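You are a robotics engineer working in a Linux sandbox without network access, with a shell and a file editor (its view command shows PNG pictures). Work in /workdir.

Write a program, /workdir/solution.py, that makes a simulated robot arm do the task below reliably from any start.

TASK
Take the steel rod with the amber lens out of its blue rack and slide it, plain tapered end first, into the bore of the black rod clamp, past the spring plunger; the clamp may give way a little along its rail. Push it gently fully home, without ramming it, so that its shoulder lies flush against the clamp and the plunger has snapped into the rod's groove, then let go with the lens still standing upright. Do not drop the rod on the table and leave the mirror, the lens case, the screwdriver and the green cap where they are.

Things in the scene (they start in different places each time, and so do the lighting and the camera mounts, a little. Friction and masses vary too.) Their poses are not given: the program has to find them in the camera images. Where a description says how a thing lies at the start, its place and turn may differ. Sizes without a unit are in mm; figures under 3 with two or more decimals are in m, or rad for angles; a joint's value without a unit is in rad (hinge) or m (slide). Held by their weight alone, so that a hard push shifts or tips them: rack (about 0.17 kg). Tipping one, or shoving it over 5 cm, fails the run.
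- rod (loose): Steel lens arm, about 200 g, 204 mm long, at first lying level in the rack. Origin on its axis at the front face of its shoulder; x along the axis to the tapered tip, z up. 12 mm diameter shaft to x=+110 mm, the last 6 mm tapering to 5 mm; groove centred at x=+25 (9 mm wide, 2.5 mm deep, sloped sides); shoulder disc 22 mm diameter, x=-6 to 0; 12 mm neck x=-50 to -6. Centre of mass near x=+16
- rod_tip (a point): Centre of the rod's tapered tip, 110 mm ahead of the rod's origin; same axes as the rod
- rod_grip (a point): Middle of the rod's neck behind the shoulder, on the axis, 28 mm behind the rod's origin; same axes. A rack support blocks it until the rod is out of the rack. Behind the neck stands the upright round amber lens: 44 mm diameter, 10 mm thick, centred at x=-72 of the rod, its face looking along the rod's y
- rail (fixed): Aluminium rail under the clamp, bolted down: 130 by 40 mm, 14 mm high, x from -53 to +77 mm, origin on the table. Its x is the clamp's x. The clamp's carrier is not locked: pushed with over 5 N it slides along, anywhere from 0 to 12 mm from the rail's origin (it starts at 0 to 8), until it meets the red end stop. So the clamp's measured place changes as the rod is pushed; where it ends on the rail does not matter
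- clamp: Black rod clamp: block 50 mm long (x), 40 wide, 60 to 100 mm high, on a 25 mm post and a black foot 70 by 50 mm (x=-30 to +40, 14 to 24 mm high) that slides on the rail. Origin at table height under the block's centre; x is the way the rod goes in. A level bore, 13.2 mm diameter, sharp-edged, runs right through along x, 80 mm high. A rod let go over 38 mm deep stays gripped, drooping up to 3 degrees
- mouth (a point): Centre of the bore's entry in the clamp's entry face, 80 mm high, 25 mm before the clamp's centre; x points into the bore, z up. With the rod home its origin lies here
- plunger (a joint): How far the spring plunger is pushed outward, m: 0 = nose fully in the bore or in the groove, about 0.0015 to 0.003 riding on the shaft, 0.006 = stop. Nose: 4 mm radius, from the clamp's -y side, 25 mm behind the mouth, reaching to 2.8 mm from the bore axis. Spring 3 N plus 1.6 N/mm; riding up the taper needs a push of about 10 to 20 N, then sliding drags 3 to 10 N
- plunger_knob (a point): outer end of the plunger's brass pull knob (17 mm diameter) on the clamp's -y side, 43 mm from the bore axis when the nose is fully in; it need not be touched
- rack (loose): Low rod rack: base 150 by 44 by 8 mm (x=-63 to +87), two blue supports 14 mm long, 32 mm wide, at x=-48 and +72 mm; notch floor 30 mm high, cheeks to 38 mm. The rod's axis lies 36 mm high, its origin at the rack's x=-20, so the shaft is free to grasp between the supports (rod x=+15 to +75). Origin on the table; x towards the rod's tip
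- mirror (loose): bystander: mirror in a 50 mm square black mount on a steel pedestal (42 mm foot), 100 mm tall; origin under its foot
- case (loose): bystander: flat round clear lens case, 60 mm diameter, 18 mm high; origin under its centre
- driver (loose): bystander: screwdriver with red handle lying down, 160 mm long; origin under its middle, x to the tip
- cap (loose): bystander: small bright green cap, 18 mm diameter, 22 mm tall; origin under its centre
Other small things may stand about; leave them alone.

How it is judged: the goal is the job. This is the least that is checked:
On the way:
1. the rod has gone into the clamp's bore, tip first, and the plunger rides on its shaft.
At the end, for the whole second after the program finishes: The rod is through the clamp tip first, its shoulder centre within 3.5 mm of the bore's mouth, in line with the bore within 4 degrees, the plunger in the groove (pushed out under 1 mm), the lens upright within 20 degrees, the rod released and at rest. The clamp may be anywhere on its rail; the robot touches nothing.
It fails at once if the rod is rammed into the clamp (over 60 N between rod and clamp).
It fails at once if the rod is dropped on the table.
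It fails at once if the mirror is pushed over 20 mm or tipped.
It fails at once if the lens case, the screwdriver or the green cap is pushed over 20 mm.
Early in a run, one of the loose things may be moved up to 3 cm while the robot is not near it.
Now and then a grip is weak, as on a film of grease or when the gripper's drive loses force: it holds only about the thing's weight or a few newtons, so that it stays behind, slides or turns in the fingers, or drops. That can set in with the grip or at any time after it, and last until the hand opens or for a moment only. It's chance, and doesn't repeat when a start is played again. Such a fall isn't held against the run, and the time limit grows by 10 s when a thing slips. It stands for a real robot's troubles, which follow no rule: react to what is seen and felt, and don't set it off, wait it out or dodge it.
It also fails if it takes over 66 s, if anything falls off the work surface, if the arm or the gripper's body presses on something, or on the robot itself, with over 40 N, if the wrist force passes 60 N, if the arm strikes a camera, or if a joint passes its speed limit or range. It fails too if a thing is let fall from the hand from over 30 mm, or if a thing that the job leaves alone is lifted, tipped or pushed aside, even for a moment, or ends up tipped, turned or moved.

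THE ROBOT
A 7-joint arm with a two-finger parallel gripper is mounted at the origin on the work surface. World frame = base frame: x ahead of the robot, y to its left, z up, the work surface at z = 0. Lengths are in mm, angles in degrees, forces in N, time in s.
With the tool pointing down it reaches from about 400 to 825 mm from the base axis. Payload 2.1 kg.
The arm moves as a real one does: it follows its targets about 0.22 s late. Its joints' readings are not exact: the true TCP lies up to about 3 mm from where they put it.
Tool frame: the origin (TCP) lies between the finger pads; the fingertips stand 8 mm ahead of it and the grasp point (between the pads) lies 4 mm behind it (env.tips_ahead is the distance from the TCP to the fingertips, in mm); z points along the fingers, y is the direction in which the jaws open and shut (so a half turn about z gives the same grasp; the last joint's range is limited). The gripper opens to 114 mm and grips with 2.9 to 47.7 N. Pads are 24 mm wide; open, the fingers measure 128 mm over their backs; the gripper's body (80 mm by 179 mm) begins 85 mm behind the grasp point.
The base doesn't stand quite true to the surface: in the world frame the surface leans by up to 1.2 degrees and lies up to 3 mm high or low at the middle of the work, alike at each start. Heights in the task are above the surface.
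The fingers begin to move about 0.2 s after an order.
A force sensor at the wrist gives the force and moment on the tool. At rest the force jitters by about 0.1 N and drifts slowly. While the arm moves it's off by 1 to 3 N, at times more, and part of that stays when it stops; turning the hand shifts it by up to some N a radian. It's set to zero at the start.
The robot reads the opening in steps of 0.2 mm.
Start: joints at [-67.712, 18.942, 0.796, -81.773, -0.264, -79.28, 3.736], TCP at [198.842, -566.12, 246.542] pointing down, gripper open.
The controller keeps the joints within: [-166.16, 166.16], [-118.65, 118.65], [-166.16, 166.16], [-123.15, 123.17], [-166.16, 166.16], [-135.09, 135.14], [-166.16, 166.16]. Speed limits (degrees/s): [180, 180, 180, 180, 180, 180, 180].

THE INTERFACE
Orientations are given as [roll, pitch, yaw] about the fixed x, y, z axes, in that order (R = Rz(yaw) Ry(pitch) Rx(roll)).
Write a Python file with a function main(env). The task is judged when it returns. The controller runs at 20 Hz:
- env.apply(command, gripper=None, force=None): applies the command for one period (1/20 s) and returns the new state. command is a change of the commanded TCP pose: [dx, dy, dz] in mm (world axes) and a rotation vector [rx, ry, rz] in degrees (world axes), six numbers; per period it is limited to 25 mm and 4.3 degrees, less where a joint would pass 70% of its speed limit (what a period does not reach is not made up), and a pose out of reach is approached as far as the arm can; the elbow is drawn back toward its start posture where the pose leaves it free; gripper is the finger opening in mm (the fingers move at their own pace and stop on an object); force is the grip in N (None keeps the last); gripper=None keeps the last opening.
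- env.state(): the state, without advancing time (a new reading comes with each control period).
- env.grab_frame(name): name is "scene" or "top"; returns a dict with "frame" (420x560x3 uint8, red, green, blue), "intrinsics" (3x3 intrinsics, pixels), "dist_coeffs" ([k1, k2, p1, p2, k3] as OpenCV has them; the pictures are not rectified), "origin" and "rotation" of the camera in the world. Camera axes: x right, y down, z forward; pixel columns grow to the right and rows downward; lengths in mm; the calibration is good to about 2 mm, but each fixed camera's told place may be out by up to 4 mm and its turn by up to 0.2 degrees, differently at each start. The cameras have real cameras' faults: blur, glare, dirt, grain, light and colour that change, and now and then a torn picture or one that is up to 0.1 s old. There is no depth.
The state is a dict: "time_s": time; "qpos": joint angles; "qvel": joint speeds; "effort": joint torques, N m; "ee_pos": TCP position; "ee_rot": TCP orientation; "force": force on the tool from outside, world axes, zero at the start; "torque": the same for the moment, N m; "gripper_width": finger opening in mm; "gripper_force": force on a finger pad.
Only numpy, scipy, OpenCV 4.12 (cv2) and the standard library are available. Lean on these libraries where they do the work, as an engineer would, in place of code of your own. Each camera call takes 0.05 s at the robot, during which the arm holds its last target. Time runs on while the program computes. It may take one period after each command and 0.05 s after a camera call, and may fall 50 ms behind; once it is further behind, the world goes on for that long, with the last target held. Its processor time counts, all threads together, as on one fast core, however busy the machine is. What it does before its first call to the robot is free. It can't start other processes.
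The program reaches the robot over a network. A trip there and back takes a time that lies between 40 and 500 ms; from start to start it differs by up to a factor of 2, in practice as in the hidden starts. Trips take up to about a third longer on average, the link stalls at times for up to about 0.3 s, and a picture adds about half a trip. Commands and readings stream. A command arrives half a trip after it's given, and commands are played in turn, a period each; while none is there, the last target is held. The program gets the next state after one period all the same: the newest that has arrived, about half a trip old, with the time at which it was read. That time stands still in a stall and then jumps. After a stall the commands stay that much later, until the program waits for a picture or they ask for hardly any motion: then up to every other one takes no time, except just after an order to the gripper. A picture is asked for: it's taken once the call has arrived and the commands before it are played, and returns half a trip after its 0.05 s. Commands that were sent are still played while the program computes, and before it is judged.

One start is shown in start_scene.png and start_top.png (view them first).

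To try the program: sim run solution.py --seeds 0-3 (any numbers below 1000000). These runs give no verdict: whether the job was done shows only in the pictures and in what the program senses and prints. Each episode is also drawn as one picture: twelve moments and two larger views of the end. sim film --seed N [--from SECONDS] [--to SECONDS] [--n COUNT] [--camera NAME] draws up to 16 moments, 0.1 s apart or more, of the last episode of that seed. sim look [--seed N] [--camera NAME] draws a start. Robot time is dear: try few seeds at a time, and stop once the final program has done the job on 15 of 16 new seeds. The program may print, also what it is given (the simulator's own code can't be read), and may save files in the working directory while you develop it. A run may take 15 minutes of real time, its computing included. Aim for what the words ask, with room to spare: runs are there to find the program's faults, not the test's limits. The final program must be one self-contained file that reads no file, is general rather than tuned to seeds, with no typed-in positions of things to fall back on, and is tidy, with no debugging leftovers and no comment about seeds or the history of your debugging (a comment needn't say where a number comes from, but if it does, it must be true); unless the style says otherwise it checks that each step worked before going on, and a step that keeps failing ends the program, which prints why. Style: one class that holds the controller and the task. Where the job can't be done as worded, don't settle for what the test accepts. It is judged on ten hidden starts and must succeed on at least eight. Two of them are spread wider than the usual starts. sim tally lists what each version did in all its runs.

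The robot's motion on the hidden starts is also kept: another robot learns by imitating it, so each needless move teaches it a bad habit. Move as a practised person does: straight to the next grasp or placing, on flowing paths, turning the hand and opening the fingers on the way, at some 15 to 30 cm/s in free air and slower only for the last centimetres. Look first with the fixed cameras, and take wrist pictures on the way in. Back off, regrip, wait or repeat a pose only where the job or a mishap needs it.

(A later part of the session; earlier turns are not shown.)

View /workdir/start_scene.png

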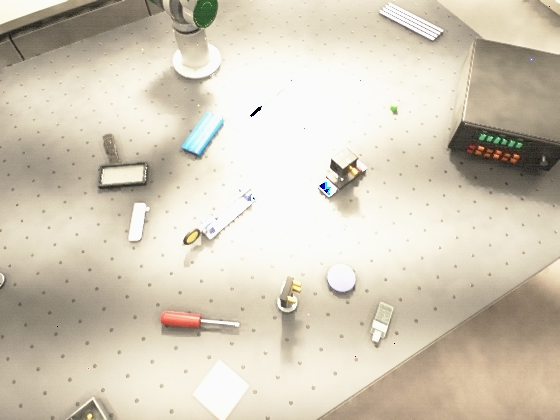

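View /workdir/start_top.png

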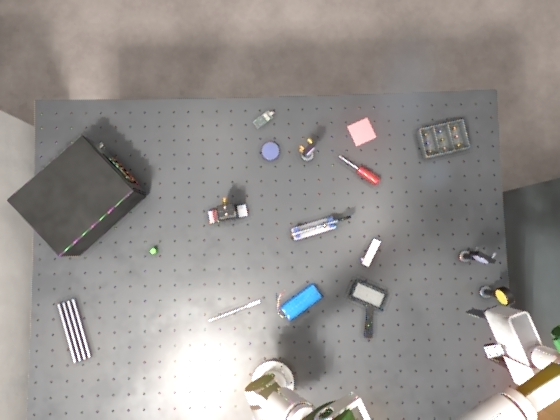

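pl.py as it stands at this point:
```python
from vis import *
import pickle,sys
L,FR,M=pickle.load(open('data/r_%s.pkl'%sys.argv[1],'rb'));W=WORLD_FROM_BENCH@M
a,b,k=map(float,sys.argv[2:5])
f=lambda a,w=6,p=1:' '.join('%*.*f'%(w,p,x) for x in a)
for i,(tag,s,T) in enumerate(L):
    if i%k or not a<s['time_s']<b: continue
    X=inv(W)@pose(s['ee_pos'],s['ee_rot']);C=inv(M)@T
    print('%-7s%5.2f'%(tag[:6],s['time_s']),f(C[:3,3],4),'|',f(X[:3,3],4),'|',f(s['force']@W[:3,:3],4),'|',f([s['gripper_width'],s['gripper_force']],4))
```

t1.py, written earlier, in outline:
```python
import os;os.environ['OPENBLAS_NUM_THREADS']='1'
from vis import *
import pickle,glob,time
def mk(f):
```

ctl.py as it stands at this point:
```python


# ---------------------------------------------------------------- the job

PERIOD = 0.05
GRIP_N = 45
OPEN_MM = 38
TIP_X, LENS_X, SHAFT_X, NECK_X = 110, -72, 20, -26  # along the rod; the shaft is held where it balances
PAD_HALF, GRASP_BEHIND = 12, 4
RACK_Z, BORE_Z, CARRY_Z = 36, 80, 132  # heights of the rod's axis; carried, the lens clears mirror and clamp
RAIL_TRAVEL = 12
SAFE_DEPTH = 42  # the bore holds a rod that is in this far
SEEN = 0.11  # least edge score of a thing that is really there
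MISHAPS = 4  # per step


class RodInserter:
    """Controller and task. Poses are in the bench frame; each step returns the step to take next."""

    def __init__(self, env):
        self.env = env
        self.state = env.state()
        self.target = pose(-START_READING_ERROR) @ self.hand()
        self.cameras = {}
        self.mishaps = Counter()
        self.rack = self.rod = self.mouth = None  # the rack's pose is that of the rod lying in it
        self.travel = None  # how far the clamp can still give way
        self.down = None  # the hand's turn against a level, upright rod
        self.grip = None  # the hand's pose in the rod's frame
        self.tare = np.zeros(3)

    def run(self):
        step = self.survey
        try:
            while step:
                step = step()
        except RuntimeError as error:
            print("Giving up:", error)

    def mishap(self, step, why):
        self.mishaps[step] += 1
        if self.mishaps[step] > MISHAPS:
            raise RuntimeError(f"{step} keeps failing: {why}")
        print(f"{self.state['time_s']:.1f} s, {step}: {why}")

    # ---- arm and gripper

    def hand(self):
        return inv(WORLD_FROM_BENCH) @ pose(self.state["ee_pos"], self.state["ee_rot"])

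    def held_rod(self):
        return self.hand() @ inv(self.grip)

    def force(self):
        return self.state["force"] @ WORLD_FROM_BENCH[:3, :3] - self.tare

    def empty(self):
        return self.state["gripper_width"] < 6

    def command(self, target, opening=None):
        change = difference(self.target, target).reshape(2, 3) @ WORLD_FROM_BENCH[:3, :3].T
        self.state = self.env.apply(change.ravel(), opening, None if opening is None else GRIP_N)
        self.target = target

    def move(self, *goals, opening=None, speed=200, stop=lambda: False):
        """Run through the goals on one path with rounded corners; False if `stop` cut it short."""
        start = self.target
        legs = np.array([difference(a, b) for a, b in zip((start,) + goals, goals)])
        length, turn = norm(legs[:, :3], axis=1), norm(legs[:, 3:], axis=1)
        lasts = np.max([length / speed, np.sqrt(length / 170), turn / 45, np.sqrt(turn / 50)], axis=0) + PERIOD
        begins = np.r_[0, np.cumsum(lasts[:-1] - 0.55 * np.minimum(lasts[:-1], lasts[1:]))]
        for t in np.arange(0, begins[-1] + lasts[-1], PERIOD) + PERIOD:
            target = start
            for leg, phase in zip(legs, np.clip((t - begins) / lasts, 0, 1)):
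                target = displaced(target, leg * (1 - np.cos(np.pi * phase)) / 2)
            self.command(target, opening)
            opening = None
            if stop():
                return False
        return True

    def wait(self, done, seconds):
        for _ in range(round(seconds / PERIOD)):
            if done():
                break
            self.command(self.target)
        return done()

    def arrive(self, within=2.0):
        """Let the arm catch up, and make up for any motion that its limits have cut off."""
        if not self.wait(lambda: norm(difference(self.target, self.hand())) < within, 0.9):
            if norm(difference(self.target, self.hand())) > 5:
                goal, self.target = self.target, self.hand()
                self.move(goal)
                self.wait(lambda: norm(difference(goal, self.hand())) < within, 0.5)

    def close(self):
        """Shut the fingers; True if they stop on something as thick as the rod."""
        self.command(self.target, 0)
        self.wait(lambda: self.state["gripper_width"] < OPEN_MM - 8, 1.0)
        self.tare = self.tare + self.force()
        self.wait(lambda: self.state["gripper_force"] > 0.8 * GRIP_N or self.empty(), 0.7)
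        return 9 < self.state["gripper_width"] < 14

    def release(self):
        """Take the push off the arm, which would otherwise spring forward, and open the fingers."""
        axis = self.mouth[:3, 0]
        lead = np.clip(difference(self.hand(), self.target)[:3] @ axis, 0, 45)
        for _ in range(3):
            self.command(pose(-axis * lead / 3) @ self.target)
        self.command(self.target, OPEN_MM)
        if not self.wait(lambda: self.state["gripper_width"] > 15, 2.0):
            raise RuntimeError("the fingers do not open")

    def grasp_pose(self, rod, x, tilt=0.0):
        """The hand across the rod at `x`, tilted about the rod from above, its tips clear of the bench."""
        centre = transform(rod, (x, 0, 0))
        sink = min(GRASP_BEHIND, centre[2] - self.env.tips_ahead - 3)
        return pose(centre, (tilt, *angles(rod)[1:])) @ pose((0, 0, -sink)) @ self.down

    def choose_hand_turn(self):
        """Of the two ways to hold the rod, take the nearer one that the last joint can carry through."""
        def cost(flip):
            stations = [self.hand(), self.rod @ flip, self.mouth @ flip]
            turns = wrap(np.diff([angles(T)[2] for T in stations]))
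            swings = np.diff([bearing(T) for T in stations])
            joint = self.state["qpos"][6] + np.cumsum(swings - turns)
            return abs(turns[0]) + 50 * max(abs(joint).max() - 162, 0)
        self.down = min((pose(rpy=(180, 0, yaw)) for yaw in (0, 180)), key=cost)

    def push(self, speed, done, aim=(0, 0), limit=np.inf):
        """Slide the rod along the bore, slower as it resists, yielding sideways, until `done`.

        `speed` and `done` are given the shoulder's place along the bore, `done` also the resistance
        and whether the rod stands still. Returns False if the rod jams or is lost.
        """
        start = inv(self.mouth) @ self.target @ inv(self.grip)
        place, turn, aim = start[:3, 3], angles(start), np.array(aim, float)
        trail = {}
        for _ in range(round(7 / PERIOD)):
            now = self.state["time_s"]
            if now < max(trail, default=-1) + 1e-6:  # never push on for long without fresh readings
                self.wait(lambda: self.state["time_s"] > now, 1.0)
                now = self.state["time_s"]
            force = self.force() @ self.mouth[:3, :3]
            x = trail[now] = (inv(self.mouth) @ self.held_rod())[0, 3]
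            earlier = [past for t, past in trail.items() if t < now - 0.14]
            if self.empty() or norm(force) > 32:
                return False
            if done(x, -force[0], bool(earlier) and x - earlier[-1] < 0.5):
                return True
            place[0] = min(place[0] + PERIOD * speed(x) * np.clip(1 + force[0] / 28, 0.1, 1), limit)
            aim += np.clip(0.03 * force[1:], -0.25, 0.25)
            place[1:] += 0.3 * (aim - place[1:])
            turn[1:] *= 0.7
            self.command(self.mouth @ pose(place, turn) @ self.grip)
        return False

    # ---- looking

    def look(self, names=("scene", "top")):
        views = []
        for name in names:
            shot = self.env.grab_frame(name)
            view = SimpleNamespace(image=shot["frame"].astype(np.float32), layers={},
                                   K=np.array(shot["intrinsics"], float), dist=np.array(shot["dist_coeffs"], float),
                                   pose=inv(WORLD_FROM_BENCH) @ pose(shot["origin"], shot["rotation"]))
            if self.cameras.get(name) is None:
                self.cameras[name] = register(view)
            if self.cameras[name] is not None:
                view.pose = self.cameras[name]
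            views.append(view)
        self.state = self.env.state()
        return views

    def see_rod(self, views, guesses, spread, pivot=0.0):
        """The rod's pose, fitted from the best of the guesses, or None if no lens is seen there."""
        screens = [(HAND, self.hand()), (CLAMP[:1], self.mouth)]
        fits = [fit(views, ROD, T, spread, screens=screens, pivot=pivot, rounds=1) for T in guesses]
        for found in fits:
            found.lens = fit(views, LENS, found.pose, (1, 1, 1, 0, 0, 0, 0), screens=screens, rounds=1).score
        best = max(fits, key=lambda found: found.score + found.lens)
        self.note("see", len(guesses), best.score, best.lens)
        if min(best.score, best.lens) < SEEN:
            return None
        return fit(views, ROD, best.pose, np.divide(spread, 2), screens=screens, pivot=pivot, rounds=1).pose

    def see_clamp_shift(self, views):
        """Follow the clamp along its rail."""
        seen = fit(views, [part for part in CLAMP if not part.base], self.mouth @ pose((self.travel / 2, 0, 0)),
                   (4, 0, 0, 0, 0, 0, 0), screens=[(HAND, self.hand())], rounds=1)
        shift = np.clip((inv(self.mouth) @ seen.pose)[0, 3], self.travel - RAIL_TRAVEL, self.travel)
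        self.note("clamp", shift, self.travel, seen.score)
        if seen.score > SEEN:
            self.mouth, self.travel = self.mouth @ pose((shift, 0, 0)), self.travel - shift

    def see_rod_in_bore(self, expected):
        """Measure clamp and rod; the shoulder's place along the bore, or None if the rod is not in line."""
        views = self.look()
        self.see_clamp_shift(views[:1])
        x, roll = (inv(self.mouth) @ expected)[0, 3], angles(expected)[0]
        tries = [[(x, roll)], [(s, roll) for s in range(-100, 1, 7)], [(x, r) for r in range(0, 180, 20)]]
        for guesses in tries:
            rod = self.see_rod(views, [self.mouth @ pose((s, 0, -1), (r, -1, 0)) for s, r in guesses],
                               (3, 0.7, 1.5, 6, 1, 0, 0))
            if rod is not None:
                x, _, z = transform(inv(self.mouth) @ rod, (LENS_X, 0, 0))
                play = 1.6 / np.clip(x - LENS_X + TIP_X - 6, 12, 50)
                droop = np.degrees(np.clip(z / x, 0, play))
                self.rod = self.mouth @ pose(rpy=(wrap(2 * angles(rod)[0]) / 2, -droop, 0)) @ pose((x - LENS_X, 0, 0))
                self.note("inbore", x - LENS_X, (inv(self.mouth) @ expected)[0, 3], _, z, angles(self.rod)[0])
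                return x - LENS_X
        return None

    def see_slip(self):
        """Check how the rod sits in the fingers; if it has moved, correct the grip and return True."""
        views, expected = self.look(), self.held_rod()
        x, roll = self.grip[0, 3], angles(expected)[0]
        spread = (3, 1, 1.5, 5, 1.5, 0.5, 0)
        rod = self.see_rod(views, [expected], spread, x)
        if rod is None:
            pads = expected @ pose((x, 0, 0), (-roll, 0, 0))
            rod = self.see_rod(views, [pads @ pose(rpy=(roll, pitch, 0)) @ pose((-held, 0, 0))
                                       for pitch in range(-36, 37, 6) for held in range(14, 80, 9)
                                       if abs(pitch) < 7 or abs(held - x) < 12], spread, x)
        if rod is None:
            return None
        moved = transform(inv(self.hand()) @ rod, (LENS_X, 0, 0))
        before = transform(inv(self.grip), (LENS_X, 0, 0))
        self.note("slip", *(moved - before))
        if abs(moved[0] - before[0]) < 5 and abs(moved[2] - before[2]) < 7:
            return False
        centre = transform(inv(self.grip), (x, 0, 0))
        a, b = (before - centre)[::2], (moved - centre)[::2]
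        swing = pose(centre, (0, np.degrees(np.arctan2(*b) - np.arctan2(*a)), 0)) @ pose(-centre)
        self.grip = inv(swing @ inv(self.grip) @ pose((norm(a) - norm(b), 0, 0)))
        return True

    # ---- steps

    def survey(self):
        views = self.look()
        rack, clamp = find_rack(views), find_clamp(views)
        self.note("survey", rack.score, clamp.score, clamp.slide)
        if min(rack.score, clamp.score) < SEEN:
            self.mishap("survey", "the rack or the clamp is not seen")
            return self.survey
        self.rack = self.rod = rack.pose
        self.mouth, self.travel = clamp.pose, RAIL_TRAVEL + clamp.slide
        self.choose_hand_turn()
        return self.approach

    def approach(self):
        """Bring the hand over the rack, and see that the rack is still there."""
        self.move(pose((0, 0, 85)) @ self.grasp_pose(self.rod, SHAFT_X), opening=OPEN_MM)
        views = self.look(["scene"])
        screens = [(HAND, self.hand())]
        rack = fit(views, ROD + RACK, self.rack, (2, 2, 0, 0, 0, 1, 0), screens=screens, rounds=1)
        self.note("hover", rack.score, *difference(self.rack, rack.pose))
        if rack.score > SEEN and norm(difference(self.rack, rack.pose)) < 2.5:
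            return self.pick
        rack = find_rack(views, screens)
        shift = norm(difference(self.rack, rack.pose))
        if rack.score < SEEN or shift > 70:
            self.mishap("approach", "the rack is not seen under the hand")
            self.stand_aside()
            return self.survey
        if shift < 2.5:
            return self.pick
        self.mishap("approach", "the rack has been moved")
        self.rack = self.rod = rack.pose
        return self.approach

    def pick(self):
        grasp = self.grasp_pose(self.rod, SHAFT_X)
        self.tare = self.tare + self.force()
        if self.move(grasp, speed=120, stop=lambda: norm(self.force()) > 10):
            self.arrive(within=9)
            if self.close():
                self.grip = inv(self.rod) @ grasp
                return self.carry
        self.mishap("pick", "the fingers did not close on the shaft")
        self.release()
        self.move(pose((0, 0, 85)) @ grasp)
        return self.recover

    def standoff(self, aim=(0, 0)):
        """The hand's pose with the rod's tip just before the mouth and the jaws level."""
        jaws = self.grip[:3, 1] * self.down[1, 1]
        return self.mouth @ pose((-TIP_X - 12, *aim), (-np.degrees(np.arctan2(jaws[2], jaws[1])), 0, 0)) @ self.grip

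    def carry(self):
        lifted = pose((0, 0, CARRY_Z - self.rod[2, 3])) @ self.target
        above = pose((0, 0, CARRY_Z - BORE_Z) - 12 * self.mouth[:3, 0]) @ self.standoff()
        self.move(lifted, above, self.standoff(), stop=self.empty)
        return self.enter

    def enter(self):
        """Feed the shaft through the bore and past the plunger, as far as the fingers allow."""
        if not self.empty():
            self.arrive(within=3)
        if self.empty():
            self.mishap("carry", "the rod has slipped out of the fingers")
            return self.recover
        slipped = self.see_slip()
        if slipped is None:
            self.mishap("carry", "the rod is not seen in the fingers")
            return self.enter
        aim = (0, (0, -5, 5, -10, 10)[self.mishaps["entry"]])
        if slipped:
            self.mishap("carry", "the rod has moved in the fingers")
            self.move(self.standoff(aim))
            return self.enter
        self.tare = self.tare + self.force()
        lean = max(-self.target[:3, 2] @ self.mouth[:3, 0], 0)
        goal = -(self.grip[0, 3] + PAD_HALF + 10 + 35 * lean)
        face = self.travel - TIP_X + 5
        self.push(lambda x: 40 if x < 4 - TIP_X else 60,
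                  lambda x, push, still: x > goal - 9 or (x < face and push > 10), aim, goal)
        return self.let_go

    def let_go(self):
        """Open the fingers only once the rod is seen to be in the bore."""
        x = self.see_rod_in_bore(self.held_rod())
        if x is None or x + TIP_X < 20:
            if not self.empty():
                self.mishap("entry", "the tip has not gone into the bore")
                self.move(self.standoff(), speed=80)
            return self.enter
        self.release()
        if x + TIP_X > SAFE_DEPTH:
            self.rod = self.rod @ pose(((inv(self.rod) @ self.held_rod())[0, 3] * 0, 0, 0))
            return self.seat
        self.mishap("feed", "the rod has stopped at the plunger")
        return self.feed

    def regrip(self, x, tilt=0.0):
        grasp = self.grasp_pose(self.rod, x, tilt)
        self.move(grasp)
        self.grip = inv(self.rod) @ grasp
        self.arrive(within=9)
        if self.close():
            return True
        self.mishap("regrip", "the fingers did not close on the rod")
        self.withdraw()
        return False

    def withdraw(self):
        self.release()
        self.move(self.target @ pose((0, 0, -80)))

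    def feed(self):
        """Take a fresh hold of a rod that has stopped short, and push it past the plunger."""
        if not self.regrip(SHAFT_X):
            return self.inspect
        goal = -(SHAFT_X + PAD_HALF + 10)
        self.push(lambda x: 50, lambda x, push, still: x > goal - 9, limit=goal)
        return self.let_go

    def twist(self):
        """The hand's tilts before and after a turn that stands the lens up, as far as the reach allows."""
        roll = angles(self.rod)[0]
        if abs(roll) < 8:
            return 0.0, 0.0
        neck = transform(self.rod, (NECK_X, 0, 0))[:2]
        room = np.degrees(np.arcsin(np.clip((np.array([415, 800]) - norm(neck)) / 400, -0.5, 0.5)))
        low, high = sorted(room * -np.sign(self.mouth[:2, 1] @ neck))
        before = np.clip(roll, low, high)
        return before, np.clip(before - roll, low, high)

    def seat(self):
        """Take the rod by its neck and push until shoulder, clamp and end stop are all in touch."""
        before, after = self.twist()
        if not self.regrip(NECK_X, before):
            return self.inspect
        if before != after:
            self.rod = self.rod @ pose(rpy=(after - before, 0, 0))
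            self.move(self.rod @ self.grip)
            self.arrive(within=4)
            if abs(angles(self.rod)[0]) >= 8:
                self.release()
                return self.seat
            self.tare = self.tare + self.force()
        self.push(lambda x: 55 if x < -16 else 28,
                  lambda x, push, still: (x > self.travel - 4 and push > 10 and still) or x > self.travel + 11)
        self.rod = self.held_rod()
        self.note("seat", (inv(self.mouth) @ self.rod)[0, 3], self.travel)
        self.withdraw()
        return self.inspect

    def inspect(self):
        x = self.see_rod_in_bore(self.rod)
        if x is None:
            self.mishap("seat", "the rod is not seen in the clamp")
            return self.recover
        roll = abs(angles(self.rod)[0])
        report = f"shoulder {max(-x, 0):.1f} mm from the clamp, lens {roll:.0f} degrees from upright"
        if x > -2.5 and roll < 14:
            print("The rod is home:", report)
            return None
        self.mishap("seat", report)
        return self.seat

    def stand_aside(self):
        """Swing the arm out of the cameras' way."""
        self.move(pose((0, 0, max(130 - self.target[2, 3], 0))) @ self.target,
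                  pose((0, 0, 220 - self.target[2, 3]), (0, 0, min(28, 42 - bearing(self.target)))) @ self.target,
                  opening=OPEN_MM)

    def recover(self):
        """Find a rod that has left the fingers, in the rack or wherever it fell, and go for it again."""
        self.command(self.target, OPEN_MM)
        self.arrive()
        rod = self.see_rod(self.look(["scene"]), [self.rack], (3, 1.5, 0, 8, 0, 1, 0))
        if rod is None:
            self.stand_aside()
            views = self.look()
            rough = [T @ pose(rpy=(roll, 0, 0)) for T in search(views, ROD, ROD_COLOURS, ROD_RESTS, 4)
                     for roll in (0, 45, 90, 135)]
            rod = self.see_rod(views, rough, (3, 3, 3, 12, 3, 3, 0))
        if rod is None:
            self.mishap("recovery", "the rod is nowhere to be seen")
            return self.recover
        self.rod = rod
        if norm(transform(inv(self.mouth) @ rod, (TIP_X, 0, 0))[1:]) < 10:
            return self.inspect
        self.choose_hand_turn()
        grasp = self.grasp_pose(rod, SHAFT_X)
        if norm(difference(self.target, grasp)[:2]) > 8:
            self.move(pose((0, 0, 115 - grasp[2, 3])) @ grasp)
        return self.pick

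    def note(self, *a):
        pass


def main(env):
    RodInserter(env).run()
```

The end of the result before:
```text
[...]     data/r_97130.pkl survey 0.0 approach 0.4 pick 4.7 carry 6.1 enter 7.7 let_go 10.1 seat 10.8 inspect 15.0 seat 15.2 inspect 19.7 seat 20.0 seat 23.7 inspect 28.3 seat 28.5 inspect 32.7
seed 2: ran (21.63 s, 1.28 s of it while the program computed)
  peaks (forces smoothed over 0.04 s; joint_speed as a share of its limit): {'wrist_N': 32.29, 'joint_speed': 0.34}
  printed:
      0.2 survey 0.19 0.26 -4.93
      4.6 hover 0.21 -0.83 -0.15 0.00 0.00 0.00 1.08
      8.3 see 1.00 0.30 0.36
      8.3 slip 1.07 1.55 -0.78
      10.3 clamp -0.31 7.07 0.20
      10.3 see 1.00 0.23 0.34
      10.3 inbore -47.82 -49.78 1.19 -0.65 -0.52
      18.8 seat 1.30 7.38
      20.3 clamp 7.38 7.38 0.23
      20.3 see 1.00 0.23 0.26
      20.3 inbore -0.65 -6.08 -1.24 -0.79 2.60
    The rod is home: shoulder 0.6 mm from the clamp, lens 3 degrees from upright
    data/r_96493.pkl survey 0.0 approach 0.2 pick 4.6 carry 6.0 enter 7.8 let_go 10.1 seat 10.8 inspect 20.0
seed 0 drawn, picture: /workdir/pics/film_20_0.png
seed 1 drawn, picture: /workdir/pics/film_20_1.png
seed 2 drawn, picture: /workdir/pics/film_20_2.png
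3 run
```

```bash
cd /workdir; python3 pl.py 96493 5.2 6.3 2;python3 pl.py 96493 7.7 14.6 2; python3 pl.py 96493 18.6 19.8 2; echo; python3 pl.py 97130 10.8 19 3
cat > ov.py <<'E'
from t1 import *
import sys
L,FR,M=pickle.load(open('data/r_%s.pkl'%sys.argv[1],'rb'));out=[]
for tag,s,V,mouth,grip,rod in FR[2:]:
    if len(V)<2: continue
    col=[]
    for v,h in zip(V,(55,40)):
        v=SimpleNamespace(**v);u=project(v,transform(M,(-70,0,0)))
        col.append(cv2.resize(cv2.getRectSubPix(v.image,(2*h,2*h),tuple(u))[...,::-1],(330,330),interpolation=cv2.INTER_CUBIC))
    out.append(np.vstack(col))
cv2.imwrite('o.png',np.hstack(out[:7]))
E
python3 ov.py 97130
```

View /workdir/o.png

```text
pick    5.22 -194.4 -181.0 -43.8 | -194.7 -182.4 -8.4 | -0.3 -0.0 -0.6 | 38.1  0.0
pick    5.33 -194.4 -181.0 -48.0 | -194.6 -182.1 -23.6 |  0.0 -0.3 -0.4 | 38.1  0.0
pick    5.42 -194.4 -181.0 -48.0 | -194.6 -181.6 -35.7 |  0.2  0.4 -0.3 | 38.1  0.0
pick    5.53 -194.4 -181.0 -48.0 | -194.7 -181.4 -42.7 | -0.5  0.8 -0.3 | 38.1  0.0
pick    5.62 -194.4 -181.0 -48.0 | -194.7 -181.5 -45.6 | -0.3  0.1  0.0 | 38.1  0.0
pick    5.72 -194.4 -181.0 -48.0 | -194.7 -181.6 -46.8 | -0.3 -0.1  0.3 | 38.1  0.0
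pick    5.83 -194.4 -181.0 -48.0 | -194.7 -181.4 -47.4 | -0.4 -0.1  0.3 | 29.7  0.0
pick    5.92 -194.4 -181.0 -48.0 | -194.7 -181.1 -47.8 | -0.6  0.4  0.4 | 16.7  0.0
carry   6.03 -194.4 -181.0 -47.1 | -194.7 -181.2 -47.9 | -0.2 -0.4  1.4 | 10.7 45.0
carry   6.12 -194.4 -181.0 -39.9 | -194.7 -181.1 -47.9 | -0.2 -0.9  2.0 | 10.7 45.0
carry   6.22 -194.4 -181.0 -26.7 | -194.8 -180.1 -47.8 | -0.3 -0.8 -1.2 | 10.7 45.0
carry   7.72 -102.0 -0.0 -3.9 | -107.4 -5.1 20.9 | -0.8  0.1 -3.0 | 10.7 45.0
enter   7.83 -102.0 -0.0 -4.0 | -104.8 -2.6  9.8 | -1.0  0.7 -2.2 | 10.7 45.0
enter   7.92 -102.0 -0.0 -4.0 | -103.5 -1.2  2.5 | -0.6  0.4 -2.4 | 10.7 45.0
enter   8.03 -102.0 -0.0 -4.0 | -102.9 -0.8 -1.0 | -0.5  0.0 -2.1 | 10.7 45.0
enter   8.37 -100.0 -0.0 -4.0 | -102.2 -0.9 -3.6 | -0.3  0.3 -2.2 | 10.7 45.0
enter   8.47 -96.0  0.0 -4.0 | -102.1 -1.0 -3.7 | -0.5 -0.2 -2.1 | 10.7 45.0
enter   8.57 -92.0 -0.0 -4.0 | -100.8 -0.5 -4.2 | -0.7 -0.1 -2.4 | 10.7 45.0
enter   8.67 -88.1 -0.0 -4.0 | -98.2  0.6 -4.9 | -0.4 -0.1 -2.2 | 10.7 45.0
enter   8.77 -84.1 -0.0 -4.0 | -95.0  1.6 -5.2 | -0.7  0.2 -2.7 | 10.7 45.0
enter   8.87 -80.2 -0.0 -4.0 | -91.0  1.2 -4.8 | -0.4  0.1 -1.9 | 10.7 45.0
enter   8.97 -76.2 -0.0 -4.0 | -86.6 -0.0 -4.4 | -0.5  0.2 -2.6 | 10.7 45.0
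enter   9.07 -71.3 -0.0 -4.0 | -82.3 -0.8 -4.1 | -0.6 -0.1 -2.2 | 10.7 45.0
enter   9.17 -65.3 -0.0 -4.0 | -78.6 -0.7 -4.0 | -1.1 -0.3 -2.4 | 10.7 45.0
enter   9.27 -59.4 -0.1 -4.0 | -74.1 -0.7 -3.9 | -0.6 -0.2 -2.5 | 10.7 45.0
enter   9.37 -53.5 -0.1 -4.1 | -69.2 -0.7 -3.9 | -0.2  0.1 -2.1 | 10.7 45.0
enter   9.47 -47.5 -0.1 -4.1 | -63.8 -0.6 -3.9 | -0.4 -0.2 -1.9 | 10.7 45.0
enter   9.57 -41.7 -0.1 -4.0 | -62.9 -0.7 -3.4 | -2.4 -0.0 -1.0 | 10.7 45.0
enter   9.67 -36.4 -0.1 -4.0 | -60.2 -0.6 -3.8 | -5.6  0.3 -0.2 | 10.7 45.0
enter   9.77 -31.5 -0.1 -3.9 | -51.7 -0.7 -3.7 | -4.8 -0.0 -0.8 | 10.7 45.0
enter   9.87 -26.4 -0.1 -3.8 | -43.7 -0.7 -3.8 | -4.2  0.1 -0.5 | 10.7 45.0
enter   9.97 -22.0 -0.1 -3.8 | -36.4 -0.7 -3.7 | -4.4 -0.4 -0.9 | 10.7 45.0
enter  10.07 -22.0 -0.1 -3.7 | -30.1 -0.8 -3.7 | -3.9 -0.3 -0.6 | 10.7 45.0
let_go 10.42 -22.0 -0.1 -3.7 | -20.7 -0.7 -3.6 | -2.6 -0.9 -1.8 | 10.7 45.0
let_go 10.52 -22.0 -0.1 -3.7 | -20.4 -0.7 -3.6 | -2.1 -0.9 -2.1 | 10.7 45.0
let_go 10.62 -22.0 -0.1 -3.7 | -20.4 -0.8 -3.6 | -1.8 -0.6 -1.9 | 10.7 45.0
let_go 10.72 -22.0 -0.1 -3.7 | -20.4 -0.8 -3.6 | -1.6 -0.7 -2.0 | 10.7 45.0
let_go 10.82 -22.0 -0.1 -3.7 | -17.6  0.5 -3.4 | -2.0 -0.6  0.4 | 19.0  0.0
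seat   10.92 -25.4 -0.1 -3.7 | -15.3  1.4 -3.4 | -0.3  0.3  0.3 | 31.9  0.0
seat   11.02 -34.9 -0.1 -3.9 | -18.5  0.6 -3.3 | -0.5  0.3  0.1 | 37.2  0.0
seat   11.12 -47.8 -0.1 -4.0 | -21.8 -0.5 -3.1 |  0.1  0.9  0.2 | 37.9  0.0
seat   11.22 -60.8 -0.0 -4.2 | -29.3 -1.3 -3.8 |  0.1  0.3  0.5 | 37.9  0.0
seat   11.32 -70.4 -0.0 -4.4 | -40.9 -1.1 -4.2 | -0.6  0.6  0.1 | 38.1  0.0
seat   11.42 -74.1 -0.0 -4.4 | -53.5 -0.9 -4.2 | -0.2 -0.4  0.4 | 38.1  0.0
seat   11.52 -74.1 -0.0 -4.4 | -64.5 -0.3 -4.2 | -0.5 -0.2 -0.5 | 38.1  0.0
seat   11.62 -74.1 -0.0 -4.4 | -72.6  0.4 -4.2 | -0.5 -0.1 -0.5 | 38.1  0.0
seat   11.72 -74.1 -0.0 -4.4 | -73.7  0.2 -4.2 | -0.4 -0.2  0.1 | 38.1  0.0
seat   11.82 -74.1 -0.0 -4.4 | -72.8  0.5 -4.2 |  0.1  0.1  0.3 | 38.1  0.0
seat   11.92 -74.1 -0.0 -4.4 | -73.7  0.2 -4.2 | -0.3  0.2  0.3 | 29.7  0.0
seat   12.02 -74.1 -0.0 -4.4 | -74.2 -0.1 -4.2 | -0.4  0.0  0.0 | 16.7  0.0
seat   12.12 -71.4 -0.0 -4.3 | -74.3 -1.1 -4.2 | -0.3  0.0 -0.4 | 11.0 45.0
seat   12.22 -65.9 -0.0 -4.2 | -74.3 -1.0 -4.2 | -0.6 -0.2 -0.2 | 11.0 45.0
seat   12.32 -60.5 -0.0 -4.1 | -74.2 -0.7 -4.2 | -1.0 -0.2 -0.1 | 11.0 45.0
seat   12.42 -55.2 -0.1 -4.1 | -74.0 -0.7 -3.8 | -3.3 -1.2  0.5 | 11.0 45.0
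seat   12.52 -50.2 -0.1 -4.1 | -72.2 -0.2 -3.6 | -5.6 -1.0  0.2 | 11.0 45.0
seat   12.62 -45.7 -0.1 -4.1 | -65.6 -0.4 -3.7 | -5.7 -0.4  1.4 | 11.0 45.0
seat   12.72 -41.2 -0.2 -4.1 | -58.0 -0.5 -3.8 | -5.1 -0.4  1.6 | 11.0 45.0
seat   12.82 -36.6 -0.2 -4.0 | -50.9 -0.6 -3.8 | -3.7  0.2  2.2 | 11.0 45.0
seat   12.92 -31.7 -0.2 -3.9 | -44.9 -0.9 -3.6 | -4.5  0.2  2.3 | 11.0 45.0
seat   13.02 -28.2 -0.2 -3.8 | -39.6 -0.9 -3.5 | -4.0 -0.2  2.7 | 11.0 45.0
seat   13.12 -25.7 -0.3 -3.7 | -32.6 -0.9 -3.4 | -3.3 -1.2  2.5 | 11.0 45.0
seat   13.22 -23.2 -0.3 -3.6 | -31.5 -0.9 -3.4 | -6.1 -0.8  3.6 | 11.0 45.0
seat   13.32 -21.0 -0.4 -3.4 | -29.2 -0.9 -3.4 | -5.6 -0.8  3.7 | 11.0 45.0
seat   13.42 -18.7 -0.4 -3.2 | -26.9 -0.9 -3.3 | -6.2 -0.5  3.4 | 11.0 45.0
seat   13.52 -16.5 -0.4 -3.0 | -25.8 -0.8 -3.2 | -7.8 -0.5  4.0 | 11.0 45.0
seat   13.62 -14.5 -0.5 -2.8 | -25.7 -0.8 -3.2 | -10.8 -0.9  4.9 | 11.0 45.0
seat   13.72 -12.8 -0.5 -2.6 | -25.6 -0.8 -3.1 | -12.7 -0.9  5.3 | 11.0 45.0
seat   13.82 -11.3 -0.6 -2.3 | -25.6 -0.8 -3.1 | -14.2 -0.8  5.6 | 11.0 45.0
seat   13.92 -9.9 -0.7 -2.0 | -25.6 -0.8 -3.0 | -15.3 -0.7  5.7 | 11.0 45.0
seat   14.02 -8.6 -0.7 -1.7 | -25.5 -0.8 -2.9 | -16.9 -0.5  5.5 | 11.0 45.0
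seat   14.12 -7.5 -0.8 -1.4 | -25.5 -0.8 -2.9 | -17.7 -0.6  5.1 | 11.0 45.0
seat   14.22 -6.5 -0.8 -1.1 | -25.5 -0.8 -2.8 | -18.6 -0.7  4.7 | 11.0 45.0
seat   14.32 -5.5 -0.9 -0.8 | -25.5 -0.7 -2.8 | -19.3 -0.8  4.5 | 11.0 45.0
seat   14.42 -4.6 -0.9 -0.6 | -25.4 -0.7 -2.7 | -20.2 -1.1  3.8 | 11.0 45.0
seat   14.52 -3.9 -1.0 -0.3 | -25.4 -0.7 -2.6 | -21.0 -1.0  3.2 | 11.0 45.0
seat   18.62  9.8 -2.4  2.2 | -25.2 -0.6 -2.2 | -32.2  0.3  0.9 | 11.2 45.0
seat   18.72 10.1 -2.4  2.3 | -25.2 -0.6 -2.2 | -32.2  0.1  0.8 | 11.2 45.0
seat   18.82 -1.6 -2.4  2.3 | -25.2 -0.6 -2.2 | -32.4  0.0  0.8 | 11.2 45.0
seat   18.92 -25.2 -2.4  2.3 | -25.2 -0.6 -2.2 | -31.8  0.5  0.9 | 11.2 45.0
seat   19.02 -25.2 -2.4  2.3 | -25.4 -0.7 -2.1 | -23.2  1.4 -2.2 | 11.2 45.0
seat   19.12 -25.2 -2.4  2.3 | -25.6 -0.7 -1.8 | -12.8  1.0 -4.0 | 11.0 45.0
seat   19.22 -25.2 -2.4  2.3 | -19.8 -1.5 -0.9 | -0.7  0.2  0.5 | 14.0  0.0
seat   19.32 -25.2 -2.4  3.2 | -13.5  0.6  0.7 |  0.0  0.5  0.5 | 25.7  0.0
seat   19.42 -25.2 -2.4 10.2 | -17.6 -2.3  2.0 | -1.0 -0.1 -0.4 | 36.1  0.0
seat   19.52 -25.2 -2.4 23.0 | -18.8 -3.0  3.6 | -0.4 -0.4 -0.1 | 37.7  0.0
seat   19.62 -25.2 -2.4 39.2 | -21.5 -0.1  7.4 | -0.9  0.5 -0.8 | 37.9  0.0
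seat   19.72 -25.2 -2.4 56.0 | -24.5  1.3 17.2 | -1.2  0.1 -0.5 | 38.1  0.0

seat   10.95 -30.6 -0.8 -4.6 | -14.7  1.4 -4.6 |  1.0 -0.3  0.4 | 35.9  0.0
seat   11.10 -48.2 -0.4 -5.4 | -21.5 -0.7 -4.6 |  0.6  0.2  0.1 | 37.9  0.0
seat   11.25 -64.6 -0.1 -6.1 | -35.2 -1.1 -5.0 |  0.3 -0.5  0.3 | 38.1  0.0
seat   11.40 -69.7  0.0 -6.3 | -53.4 -0.6 -5.6 | -0.4 -0.3 -0.6 | 38.1  0.0
seat   11.55 -69.7  0.0 -6.3 | -68.1  0.3 -6.0 | -0.7  0.2  0.4 | 38.1  0.0
seat   11.70 -69.7  0.0 -6.3 | -69.2 -0.1 -6.2 | -0.1  0.2 -0.3 | 38.1  0.0
seat   11.85 -69.7  0.0 -6.3 | -68.9 -0.4 -6.2 | -0.4  0.3  0.3 | 29.7  0.0
seat   12.00 -69.7  0.0 -6.3 | -69.9 -0.7 -6.0 | -0.4 -1.3 -0.3 | 11.2 45.1
seat   12.16 -61.6 -0.1 -4.8 | -69.9 -0.7 -5.9 |  0.0 -1.1 -0.3 | 11.0 45.0
seat   12.30 -53.4 -0.2 -4.3 | -69.2 -0.9 -5.6 | -1.2 -0.8  0.2 | 11.9  4.4
seat   12.45 -45.3 -0.3 -4.2 | -60.3 -1.0 -5.3 |  0.4 -0.5 -0.2 | 11.9  5.9
seat   12.60 -37.4 -0.4 -4.2 | -57.5 -0.7 -4.0 | -2.1 -1.6  0.0 | 11.9  4.2
seat   12.75 -30.1 -0.5 -4.2 | -50.0 -0.5 -3.3 | -4.2 -1.2  0.6 | 11.9  4.2
seat   12.90 -23.0 -0.7 -4.2 | -40.3 -0.5 -3.4 | -4.5 -2.8  0.0 | 11.9  4.2
seat   13.05 -18.3 -0.9 -4.1 | -30.3 -1.1 -3.6 | -3.5 -2.2  0.7 | 11.9  4.1
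seat   13.20 -14.5 -1.1 -4.1 | -21.3 -1.3 -3.9 | -1.6 -2.5  0.7 | 11.9  3.2
seat   13.35 -10.6 -1.4 -4.1 | -16.7 -1.4 -4.0 | -3.6 -3.0  0.0 | 11.9  4.9
seat   13.50 -7.1 -1.6 -4.1 | -15.3 -1.4 -3.9 | -5.4 -2.6 -0.0 | 11.9  4.4
seat   13.65 -3.6 -1.9 -4.1 | -12.0 -1.5 -3.9 | -5.5 -2.7 -0.1 | 11.9  4.2
seat   13.80 -0.2 -2.2 -4.2 | -9.8 -1.5 -3.9 | -7.1 -2.4 -0.5 | 11.9  4.7
seat   13.96  2.9 -2.4 -4.2 | -9.5 -0.7 -3.7 | -8.9 -0.8 -0.1 | 13.9  5.1
seat   14.11  0.1 -2.5 -4.2 | -9.3  0.0 -3.7 | -11.3 -0.2 -0.1 | 15.7  5.7
seat   14.25 -9.4 -2.5 -4.2 | -9.3  0.1 -3.6 | -10.6 -0.3  0.1 | 16.2  5.3
seat   14.40 -9.4 -2.5  3.7 | -9.5  0.3 -3.7 | -6.4 -0.5  0.3 | 16.5  3.3
seat   14.56 -9.4 -2.5 24.3 | -9.6  5.0 -3.1 | -4.7  0.0 -2.7 | 25.7  2.7
seat   14.70 -9.4 -2.5 49.5 | -9.1  7.4  7.4 | -4.2  1.5 -2.5 | 37.1  1.9
seat   14.85 -9.4 -2.5 69.2 | -0.5 -0.2 30.5 | -0.5 -0.0  1.4 | 37.9  0.0
seat   15.00 -9.4 -2.5 75.8 |  0.4 -2.9 53.4 | -0.7 -0.2  0.8 | 38.1  0.0
seat   15.39 -10.1 -2.2 69.5 | -7.3 -2.5 74.6 | -0.1 -0.1  0.1 | 38.1  0.0
seat   15.54 -12.0 -1.2 52.6 | -9.5 -0.5 75.2 |  0.3  0.7  0.4 | 38.1  0.0
seat   15.69 -14.5  0.1 30.5 | -12.4 -2.3 64.9 |  0.3  0.5 -0.4 | 38.1  0.0
seat   15.85 -16.8  1.2 10.2 | -14.5 -2.1 45.6 |  0.1  0.1  0.5 | 38.1  0.0
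seat   15.99 -18.2  1.9 -1.9 | -16.5 -1.3 25.8 | -0.4 -0.2 -0.2 | 38.1  0.0
seat   16.14 -18.3  2.0 -3.5 | -18.4 -0.2  8.4 |  0.0  0.1 -0.9 | 38.1  0.0
seat   16.29 -18.3  2.0 -3.5 | -19.5  0.8  0.0 |  0.2 -0.8 -0.4 | 38.1  0.0
seat   16.44 -18.3  2.0 -3.5 | -19.2  1.2 -1.9 |  0.0 -0.4 -0.3 | 38.1  0.0
seat   16.59 -18.3  2.0 -3.5 | -18.9  1.5 -2.5 |  0.1 -0.4 -0.3 | 23.4  0.0
seat   16.75 -18.3  2.0 -3.5 | -18.9  0.2 -3.2 | -0.2 -2.7 -0.8 | 11.0 45.0
seat   16.89 -18.3  1.7 -3.5 | -18.9  0.2 -3.2 | -0.3 -3.0 -0.5 | 11.0 45.0
seat   17.04 -18.3  1.2 -3.6 | -18.9 -0.2 -4.2 | -0.5 -3.5  3.7 | 11.0 45.0
seat   17.20 -18.3  0.6 -3.8 | -18.9 -0.6 -4.3 |  0.1 -2.9  3.3 | 11.0 45.0
seat   17.34 -18.3 -0.0 -3.9 | -18.9 -1.1 -4.2 | -0.7 -1.6  2.4 | 11.0 45.0
seat   17.50 -18.3 -0.4 -4.0 | -18.9 -1.5 -4.1 | -0.1 -1.3  2.8 | 11.0 45.0
seat   17.65 -18.3 -0.5 -4.0 | -18.8 -1.7 -3.9 | -0.2 -0.6  2.0 | 11.0 45.0
seat   17.80 -16.9 -0.5 -4.0 | -18.8 -1.6 -3.6 |  0.3 -1.2  1.4 | 11.0 45.0
seat   17.94 -12.7 -0.5 -4.0 | -18.8 -1.6 -3.6 | -0.4 -1.6  1.9 | 11.0 45.0
seat   18.09 -8.6 -0.5 -4.0 | -18.8 -1.5 -3.5 | -1.4 -2.3  1.5 | 11.0 45.0
seat   18.24 -4.8 -0.6 -4.0 | -18.7 -1.3 -3.2 | -2.6 -3.9  0.4 | 11.0 45.0
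seat   18.39 -1.4 -0.8 -4.1 | -18.6 -1.2 -3.0 | -8.4 -4.6 -0.8 | 11.0 45.0
seat   18.54 -5.9 -1.0 -4.2 | -18.5 -1.2 -2.9 | -10.8 -4.6 -1.0 | 11.0 45.0
seat   18.69 -18.5 -1.0 -4.2 | -18.5 -1.1 -2.8 | -10.4 -5.2 -1.5 | 11.0 45.0
seat   18.84 -18.5 -1.0 -4.2 | -18.7 -1.1 -3.1 | -2.0 -5.6 -0.1 | 11.0 45.0
seat   18.99 -18.5 -1.0 -4.2 | -17.7  1.7 -3.9 | -1.2 -0.4 -0.3 | 19.4  0.2
```

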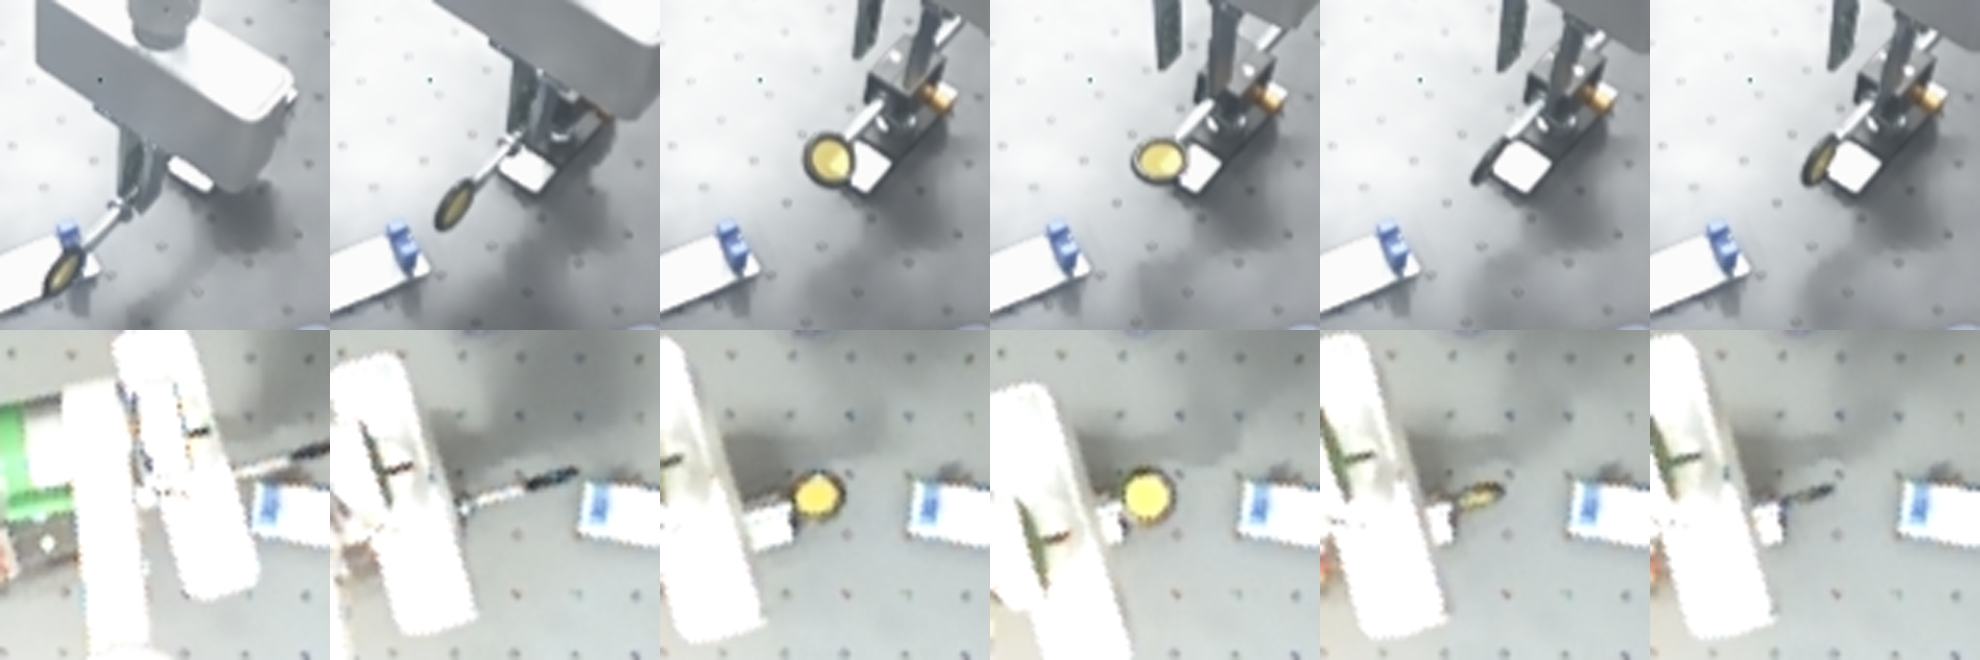

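```bash
cd /workdir; cat > ed.py <<'E'
import re
def method(s,name,new):
    m=re.search(r'    def %s\(.*?(?=\n    def |\n    # ----|\n\ndef main)'%name,s,re.S);assert m,name
    return s[:m.start()]+new.strip('\n')+'\n'+s[m.end():]
def rep(s,a,b):
    assert s.count(a)==1,(s.count(a),a);return s.replace(a,b)
E
python3 - <<'E'
from ed import *
s=open('ctl.py').read()
s=rep(s,"MISHAPS = 4","ROD_SEEN, ROD_SURE = 0.14, 0.22  # the same for the rod on its own, and the score that ends its search\nMISHAPS = 4")
s=method(s,'see_rod','''
    def see_rod(self, views, guesses, spread, pivot=0.0):
        """The rod's pose, fitted from the best of the guesses (the likeliest first), or None."""
        screens = [(HAND, self.hand()), (CLAMP[:1], self.mouth)]
        rod, best = None, ROD_SEEN
        for n, guess in enumerate(guesses):
            whole = fit(views, ROD, guess, spread, screens=screens, pivot=pivot)
            lens = fit(views, LENS, whole.pose, (0.7, 0.7, 0.7, 0, 0, 0, 0), screens=screens, rounds=1)
            score = (whole.score + lens.score) / 2
            if score > best:
                rod, best = whole.pose, score
            if n == 0 and score > ROD_SURE:
                break
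        self.note("see", n, best)
        return rod
''')
s=method(s,'see_rod_in_bore','''
    def see_rod_in_bore(self, expected):
        """Measure clamp and rod; the shoulder's place along the bore, or None if the rod is not in line."""
        views = self.look()
        self.see_clamp_shift(views[:1])
        x, roll = self.along_bore(expected), angles(expected)[0]
        guesses = [(x, roll + turn) for turn in range(0, 180, 23)]
        guesses += [(s, roll + turn) for s in np.arange(min(x + 8, 0), max(x - 65, -110), -8) for turn in (0, 60, 120)]
        rod = self.see_rod(views, [self.mouth @ pose(rpy=(r, -1.5, 0)) @ pose((s, 0, 0)) for s, r in guesses],
                           (3, 0.7, 1.5, 9, 1, 0, 0))
        if rod is None:
            return None
        lens = transform(inv(self.mouth) @ rod, (LENS_X, 0, 0))
        self.note("inbore", lens[0] - LENS_X, x, *lens[1:], angles(rod)[0])
        x = lens[0] - LENS_X
        play = 1.6 / np.clip(x + TIP_X - 6, 12, 50)
        droop = np.degrees(np.clip(lens[2] / lens[0], 0, play))
        self.rod = self.mouth @ pose(rpy=(wrap(2 * angles(rod)[0]) / 2, -droop, 0)) @ pose((x, 0, 0))
        return x
''')
s=rep(s,'''    def force(self):''','''    def along_bore(self, rod):
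        return (inv(self.mouth) @ rod)[0, 3]

    def force(self):''')
s=rep(s,'''    def command(self''','''    def weak(self):
        return self.state["gripper_force"] < GRIP_N / 2

    def command(self''')
s=rep(s,'''self.state["gripper_force"] > 0.8 * GRIP_N or self.empty(), 0.7)''','''not self.weak() or self.empty(), 0.7)''')
s=rep(s,'''self.state["gripper_width"] > 15, 2.0)''','''self.state["gripper_width"] > 24, 2.0)''')
s=rep(s,"(inv(self.mouth) @ self.held_rod())[0, 3]\n","self.along_bore(self.held_rod())\n")
s=rep(s,"force[0] / 28, 0.1, 1)","force[0] / 28, 0.25, 1)")
s=s.replace("PAD_HALF + 10","PAD_HALF + 11")
s=method(s,'let_go','''
    def let_go(self):
        """Open the fingers only once the rod is seen to be in the bore."""
        x = self.see_rod_in_bore(self.held_rod())
        if x is None or x + TIP_X < 20:
            if not self.empty():
                self.mishap("entry", "the tip has not gone into the bore")
                self.move(self.standoff(), speed=80)
            return self.enter
        slid = abs(x - self.along_bore(self.held_rod())) > 8
        left_at = self.release()
        if slid or x + TIP_X < SAFE_DEPTH:
            self.mishap("feed", "the rod has not gone in as far as planned")
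            return self.inspect
        self.rod = self.rod @ pose((self.along_bore(left_at @ inv(self.grip)) - x, 0, 0))
        return self.seat
''')
s=rep(s,'''and open the fingers."""''','''and open the fingers.

        Returns the hand's last pose with the fingers shut.
        """''')
s=rep(s,'''        self.command(self.target, OPEN_MM)
        if not self.wait''','''        self.command(self.target, OPEN_MM)
        left_at = self.hand()
        if not self.wait''')
s=rep(s,'''do not open")
''','''do not open")
        return left_at
''')
a=s.index("        self.push(lambda x: 55");b=s.index("    def inspect")
s=s[:a]+'''
        def done(x, push, still):
            short = self.travel - x
            return self.weak() or short < -12 or (still and push > (10 if short < 4 else 18 if short < 12 else 28))

        self.push(lambda x: 55 if x < -16 else 28, done)
        self.rod = self.held_rod()
        self.note("seat", self.along_bore(self.rod), self.travel)
        if self.weak():
            self.mishap("seat", "the grip has gone weak")
            self.release()
        else:
            self.withdraw()
        return self.inspect

'''+s[b:]
s=method(s,'inspect','''
    def inspect(self):
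        """With the fingers open, see what remains to be done."""
        x = self.see_rod_in_bore(self.rod)
        if x is None:
            self.mishap("inspection", "the rod is not seen in the clamp")
            return self.recover
        roll = abs(angles(self.rod)[0])
        report = f"shoulder {max(-x, 0):.1f} mm from the clamp, lens {roll:.0f} degrees from upright"
        withdrawn = self.target[2, 3] > BORE_Z + 40
        if withdrawn and x > -2.5 and roll < 14:
            print("The rod is home:", report)
            return None
        if withdrawn:
            self.mishap("inspection", report)
        return self.seat if x + TIP_X > SAFE_DEPTH else self.feed
''')
s=rep(s,'''            if self.close():
                self.grip = inv(self.rod) @ grasp
''','''            if self.close():
                if self.weak():
                    self.mishap("pick", "the grip is weak")
                    self.release()
                    return self.pick
                self.grip = inv(self.rod) @ grasp
''')
open('ctl.py','w').write(s)
E
cat > inj.py <<'E'

class Inj(Dev):
    used=False
    def hook(s,n):
        if s.used: return
        if MODE=='shallow' and n=='enter':
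            s.used=True
            def f():
                s.arrive();s.tare=s.tare+s.force();s.push(lambda x:30,lambda x,p,st:x>-88 and st,limit=-84);return s.let_go
            return f
        if MODE=='drop' and n=='carry':
            s.used=True
            def f():
                up=pose((0,0,96))@s.target;d=difference(up,s.standoff());d[2]=0
                s.move(up,displaced(up,d*.95));s.command(s.target,30);s.wait(lambda:False,.3);s.command(s.target,0);s.wait(s.empty,1);return s.enter
            return f
        if MODE=='miss' and n=='enter':
            s.used=True
            def f():
                s.grip=pose((0,0,7))@s.grip;s.move(s.standoff());s.see_slip=lambda:False;return s.enter
            return f
def main(env): Inj(env).run()
E
cat > ri.sh <<'E'
(cat vis.py ctl.py dev.py inj.py; echo "MODE='$1'") > e_$1.py; sim run e_$1.py --seeds $2
E
sh ri.sh shallow 4; sh ri.sh drop 6; sh ri.sh miss 5
```

```text
seed 4: ran (23.11 s, 1.75 s of it while the program computed)
  peaks (forces smoothed over 0.04 s; joint_speed as a share of its limit): {'wrist_N': 12.91, 'joint_speed': 0.49}
  printed:
      0.3 survey 0.21 0.25 -5.51
      4.0 hover 0.22 -0.73 -0.59 0.00 0.00 0.00 0.63
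      10.8 clamp -0.06 6.49 0.19
      10.8 see 0.00 0.38
      10.8 inbore -88.19 -85.09 1.33 2.08 1.52
    11.5 s, feed: the rod has not gone in as far as planned
      11.8 clamp -0.11 6.56 0.18
      11.8 see 19.00 0.27
      11.8 inbore -87.93 -88.08 1.19 -25.97 9.15
      16.1 clamp 6.67 6.67 0.16
      16.1 see 0.00 0.35
      16.1 inbore -61.12 -58.62 0.52 -4.30 2.00
      20.0 seat 3.97 0.00
      21.6 clamp 0.00 0.00 0.20
      21.6 see 0.00 0.35
      21.6 inbore 0.25 3.97 -1.26 -0.84 1.34
    The rod is home: shoulder 0.0 mm from the clamp, lens 1 degrees from upright
    data/r_100349.pkl survey 0.0 approach 0.3 pick 4.0 carry 5.8 enter 7.8 let_go 10.4 inspect 11.5 feed 11.8 let_go 15.8 seat 16.8 inspect 21.4
seed 4 drawn, picture: /workdir/pics/film_21_4.png
1 run
seed 6: ran (34.43 s, 2.61 s of it while the program computed)
  peaks (forces smoothed over 0.04 s; joint_speed as a share of its limit): {'wrist_N': 12.7, 'joint_speed': 0.42}
  printed:
      0.2 survey 0.25 0.23 -8.93
      4.3 hover 0.26 -0.38 0.08 0.00 0.00 0.00 0.46
    8.1 s, carry: the rod has slipped out of the fingers
      8.3 see 0.00 0.14
      10.0 see 0.00 0.24
      15.5 see 0.00 0.32
      15.5 slip 0.54 0.78 1.37
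      17.7 clamp -2.60 3.07 0.09
      17.7 see 0.00 0.25
      17.7 inbore -46.03 -50.59 4.19 -3.30 -56.98
      25.4 seat 12.74 3.07
      26.9 clamp 3.07 3.07 0.13
      26.9 see 28.00 0.31
      26.9 inbore 0.40 9.67 -1.49 -2.62 150.76
    26.9 s, inspection: shoulder 0.0 mm from the clamp, lens 29 degrees from upright
      31.4 seat 4.46 0.00
      33.0 clamp 0.00 0.00 0.08
      33.0 see 0.00 0.26
      33.0 inbore -0.44 4.46 -1.46 -0.98 0.43
    The rod is home: shoulder 0.4 mm from the clamp, lens 0 degrees from upright
    data/r_99150.pkl survey 0.0 approach 0.2 pick 4.3 carry 5.7 enter 8.1 recover 8.1 pick 12.0 carry 13.5 enter 15.0 let_go 17.3 seat 18.2 seat 21.3 inspect 26.7 seat 26.9 inspect 32.7
seed 6 drawn, picture: /workdir/pics/film_22_6.png
1 run
seed 5: ran (18.85 s, 0.4 s of it while the program computed)
  peaks (forces smoothed over 0.04 s; joint_speed as a share of its limit): {'wrist_N': 20.06, 'joint_speed': 0.39}
  printed:
      0.2 survey 0.21 0.19 -0.15
      3.2 hover 0.19 -0.81 0.21 0.00 0.00 0.00 -0.72
      9.4 clamp 8.75 11.85 0.15
      9.4 see 0.00 0.25
      9.4 inbore -108.70 -106.11 2.69 -0.14 1.62
    9.4 s, entry: the tip has not gone into the bore
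      12.4 clamp 3.10 3.10 0.19
      12.4 see 0.00 0.29
      12.4 inbore -53.80 -53.59 0.98 4.41 1.90
      15.9 seat 7.51 0.00
      17.5 clamp 0.00 0.00 0.20
      17.5 see 0.00 0.31
      17.5 inbore -0.25 7.51 -0.58 -3.80 2.66
    The rod is home: shoulder 0.2 mm from the clamp, lens 3 degrees from upright
    data/r_99900.pkl survey 0.0 approach 0.2 pick 3.2 carry 4.8 enter 7.1 enter 7.4 let_go 9.1 enter 10.0 let_go 12.1 seat 12.9 inspect 17.2
seed 5 drawn, picture: /workdir/pics/film_23_5.png
1 run
```

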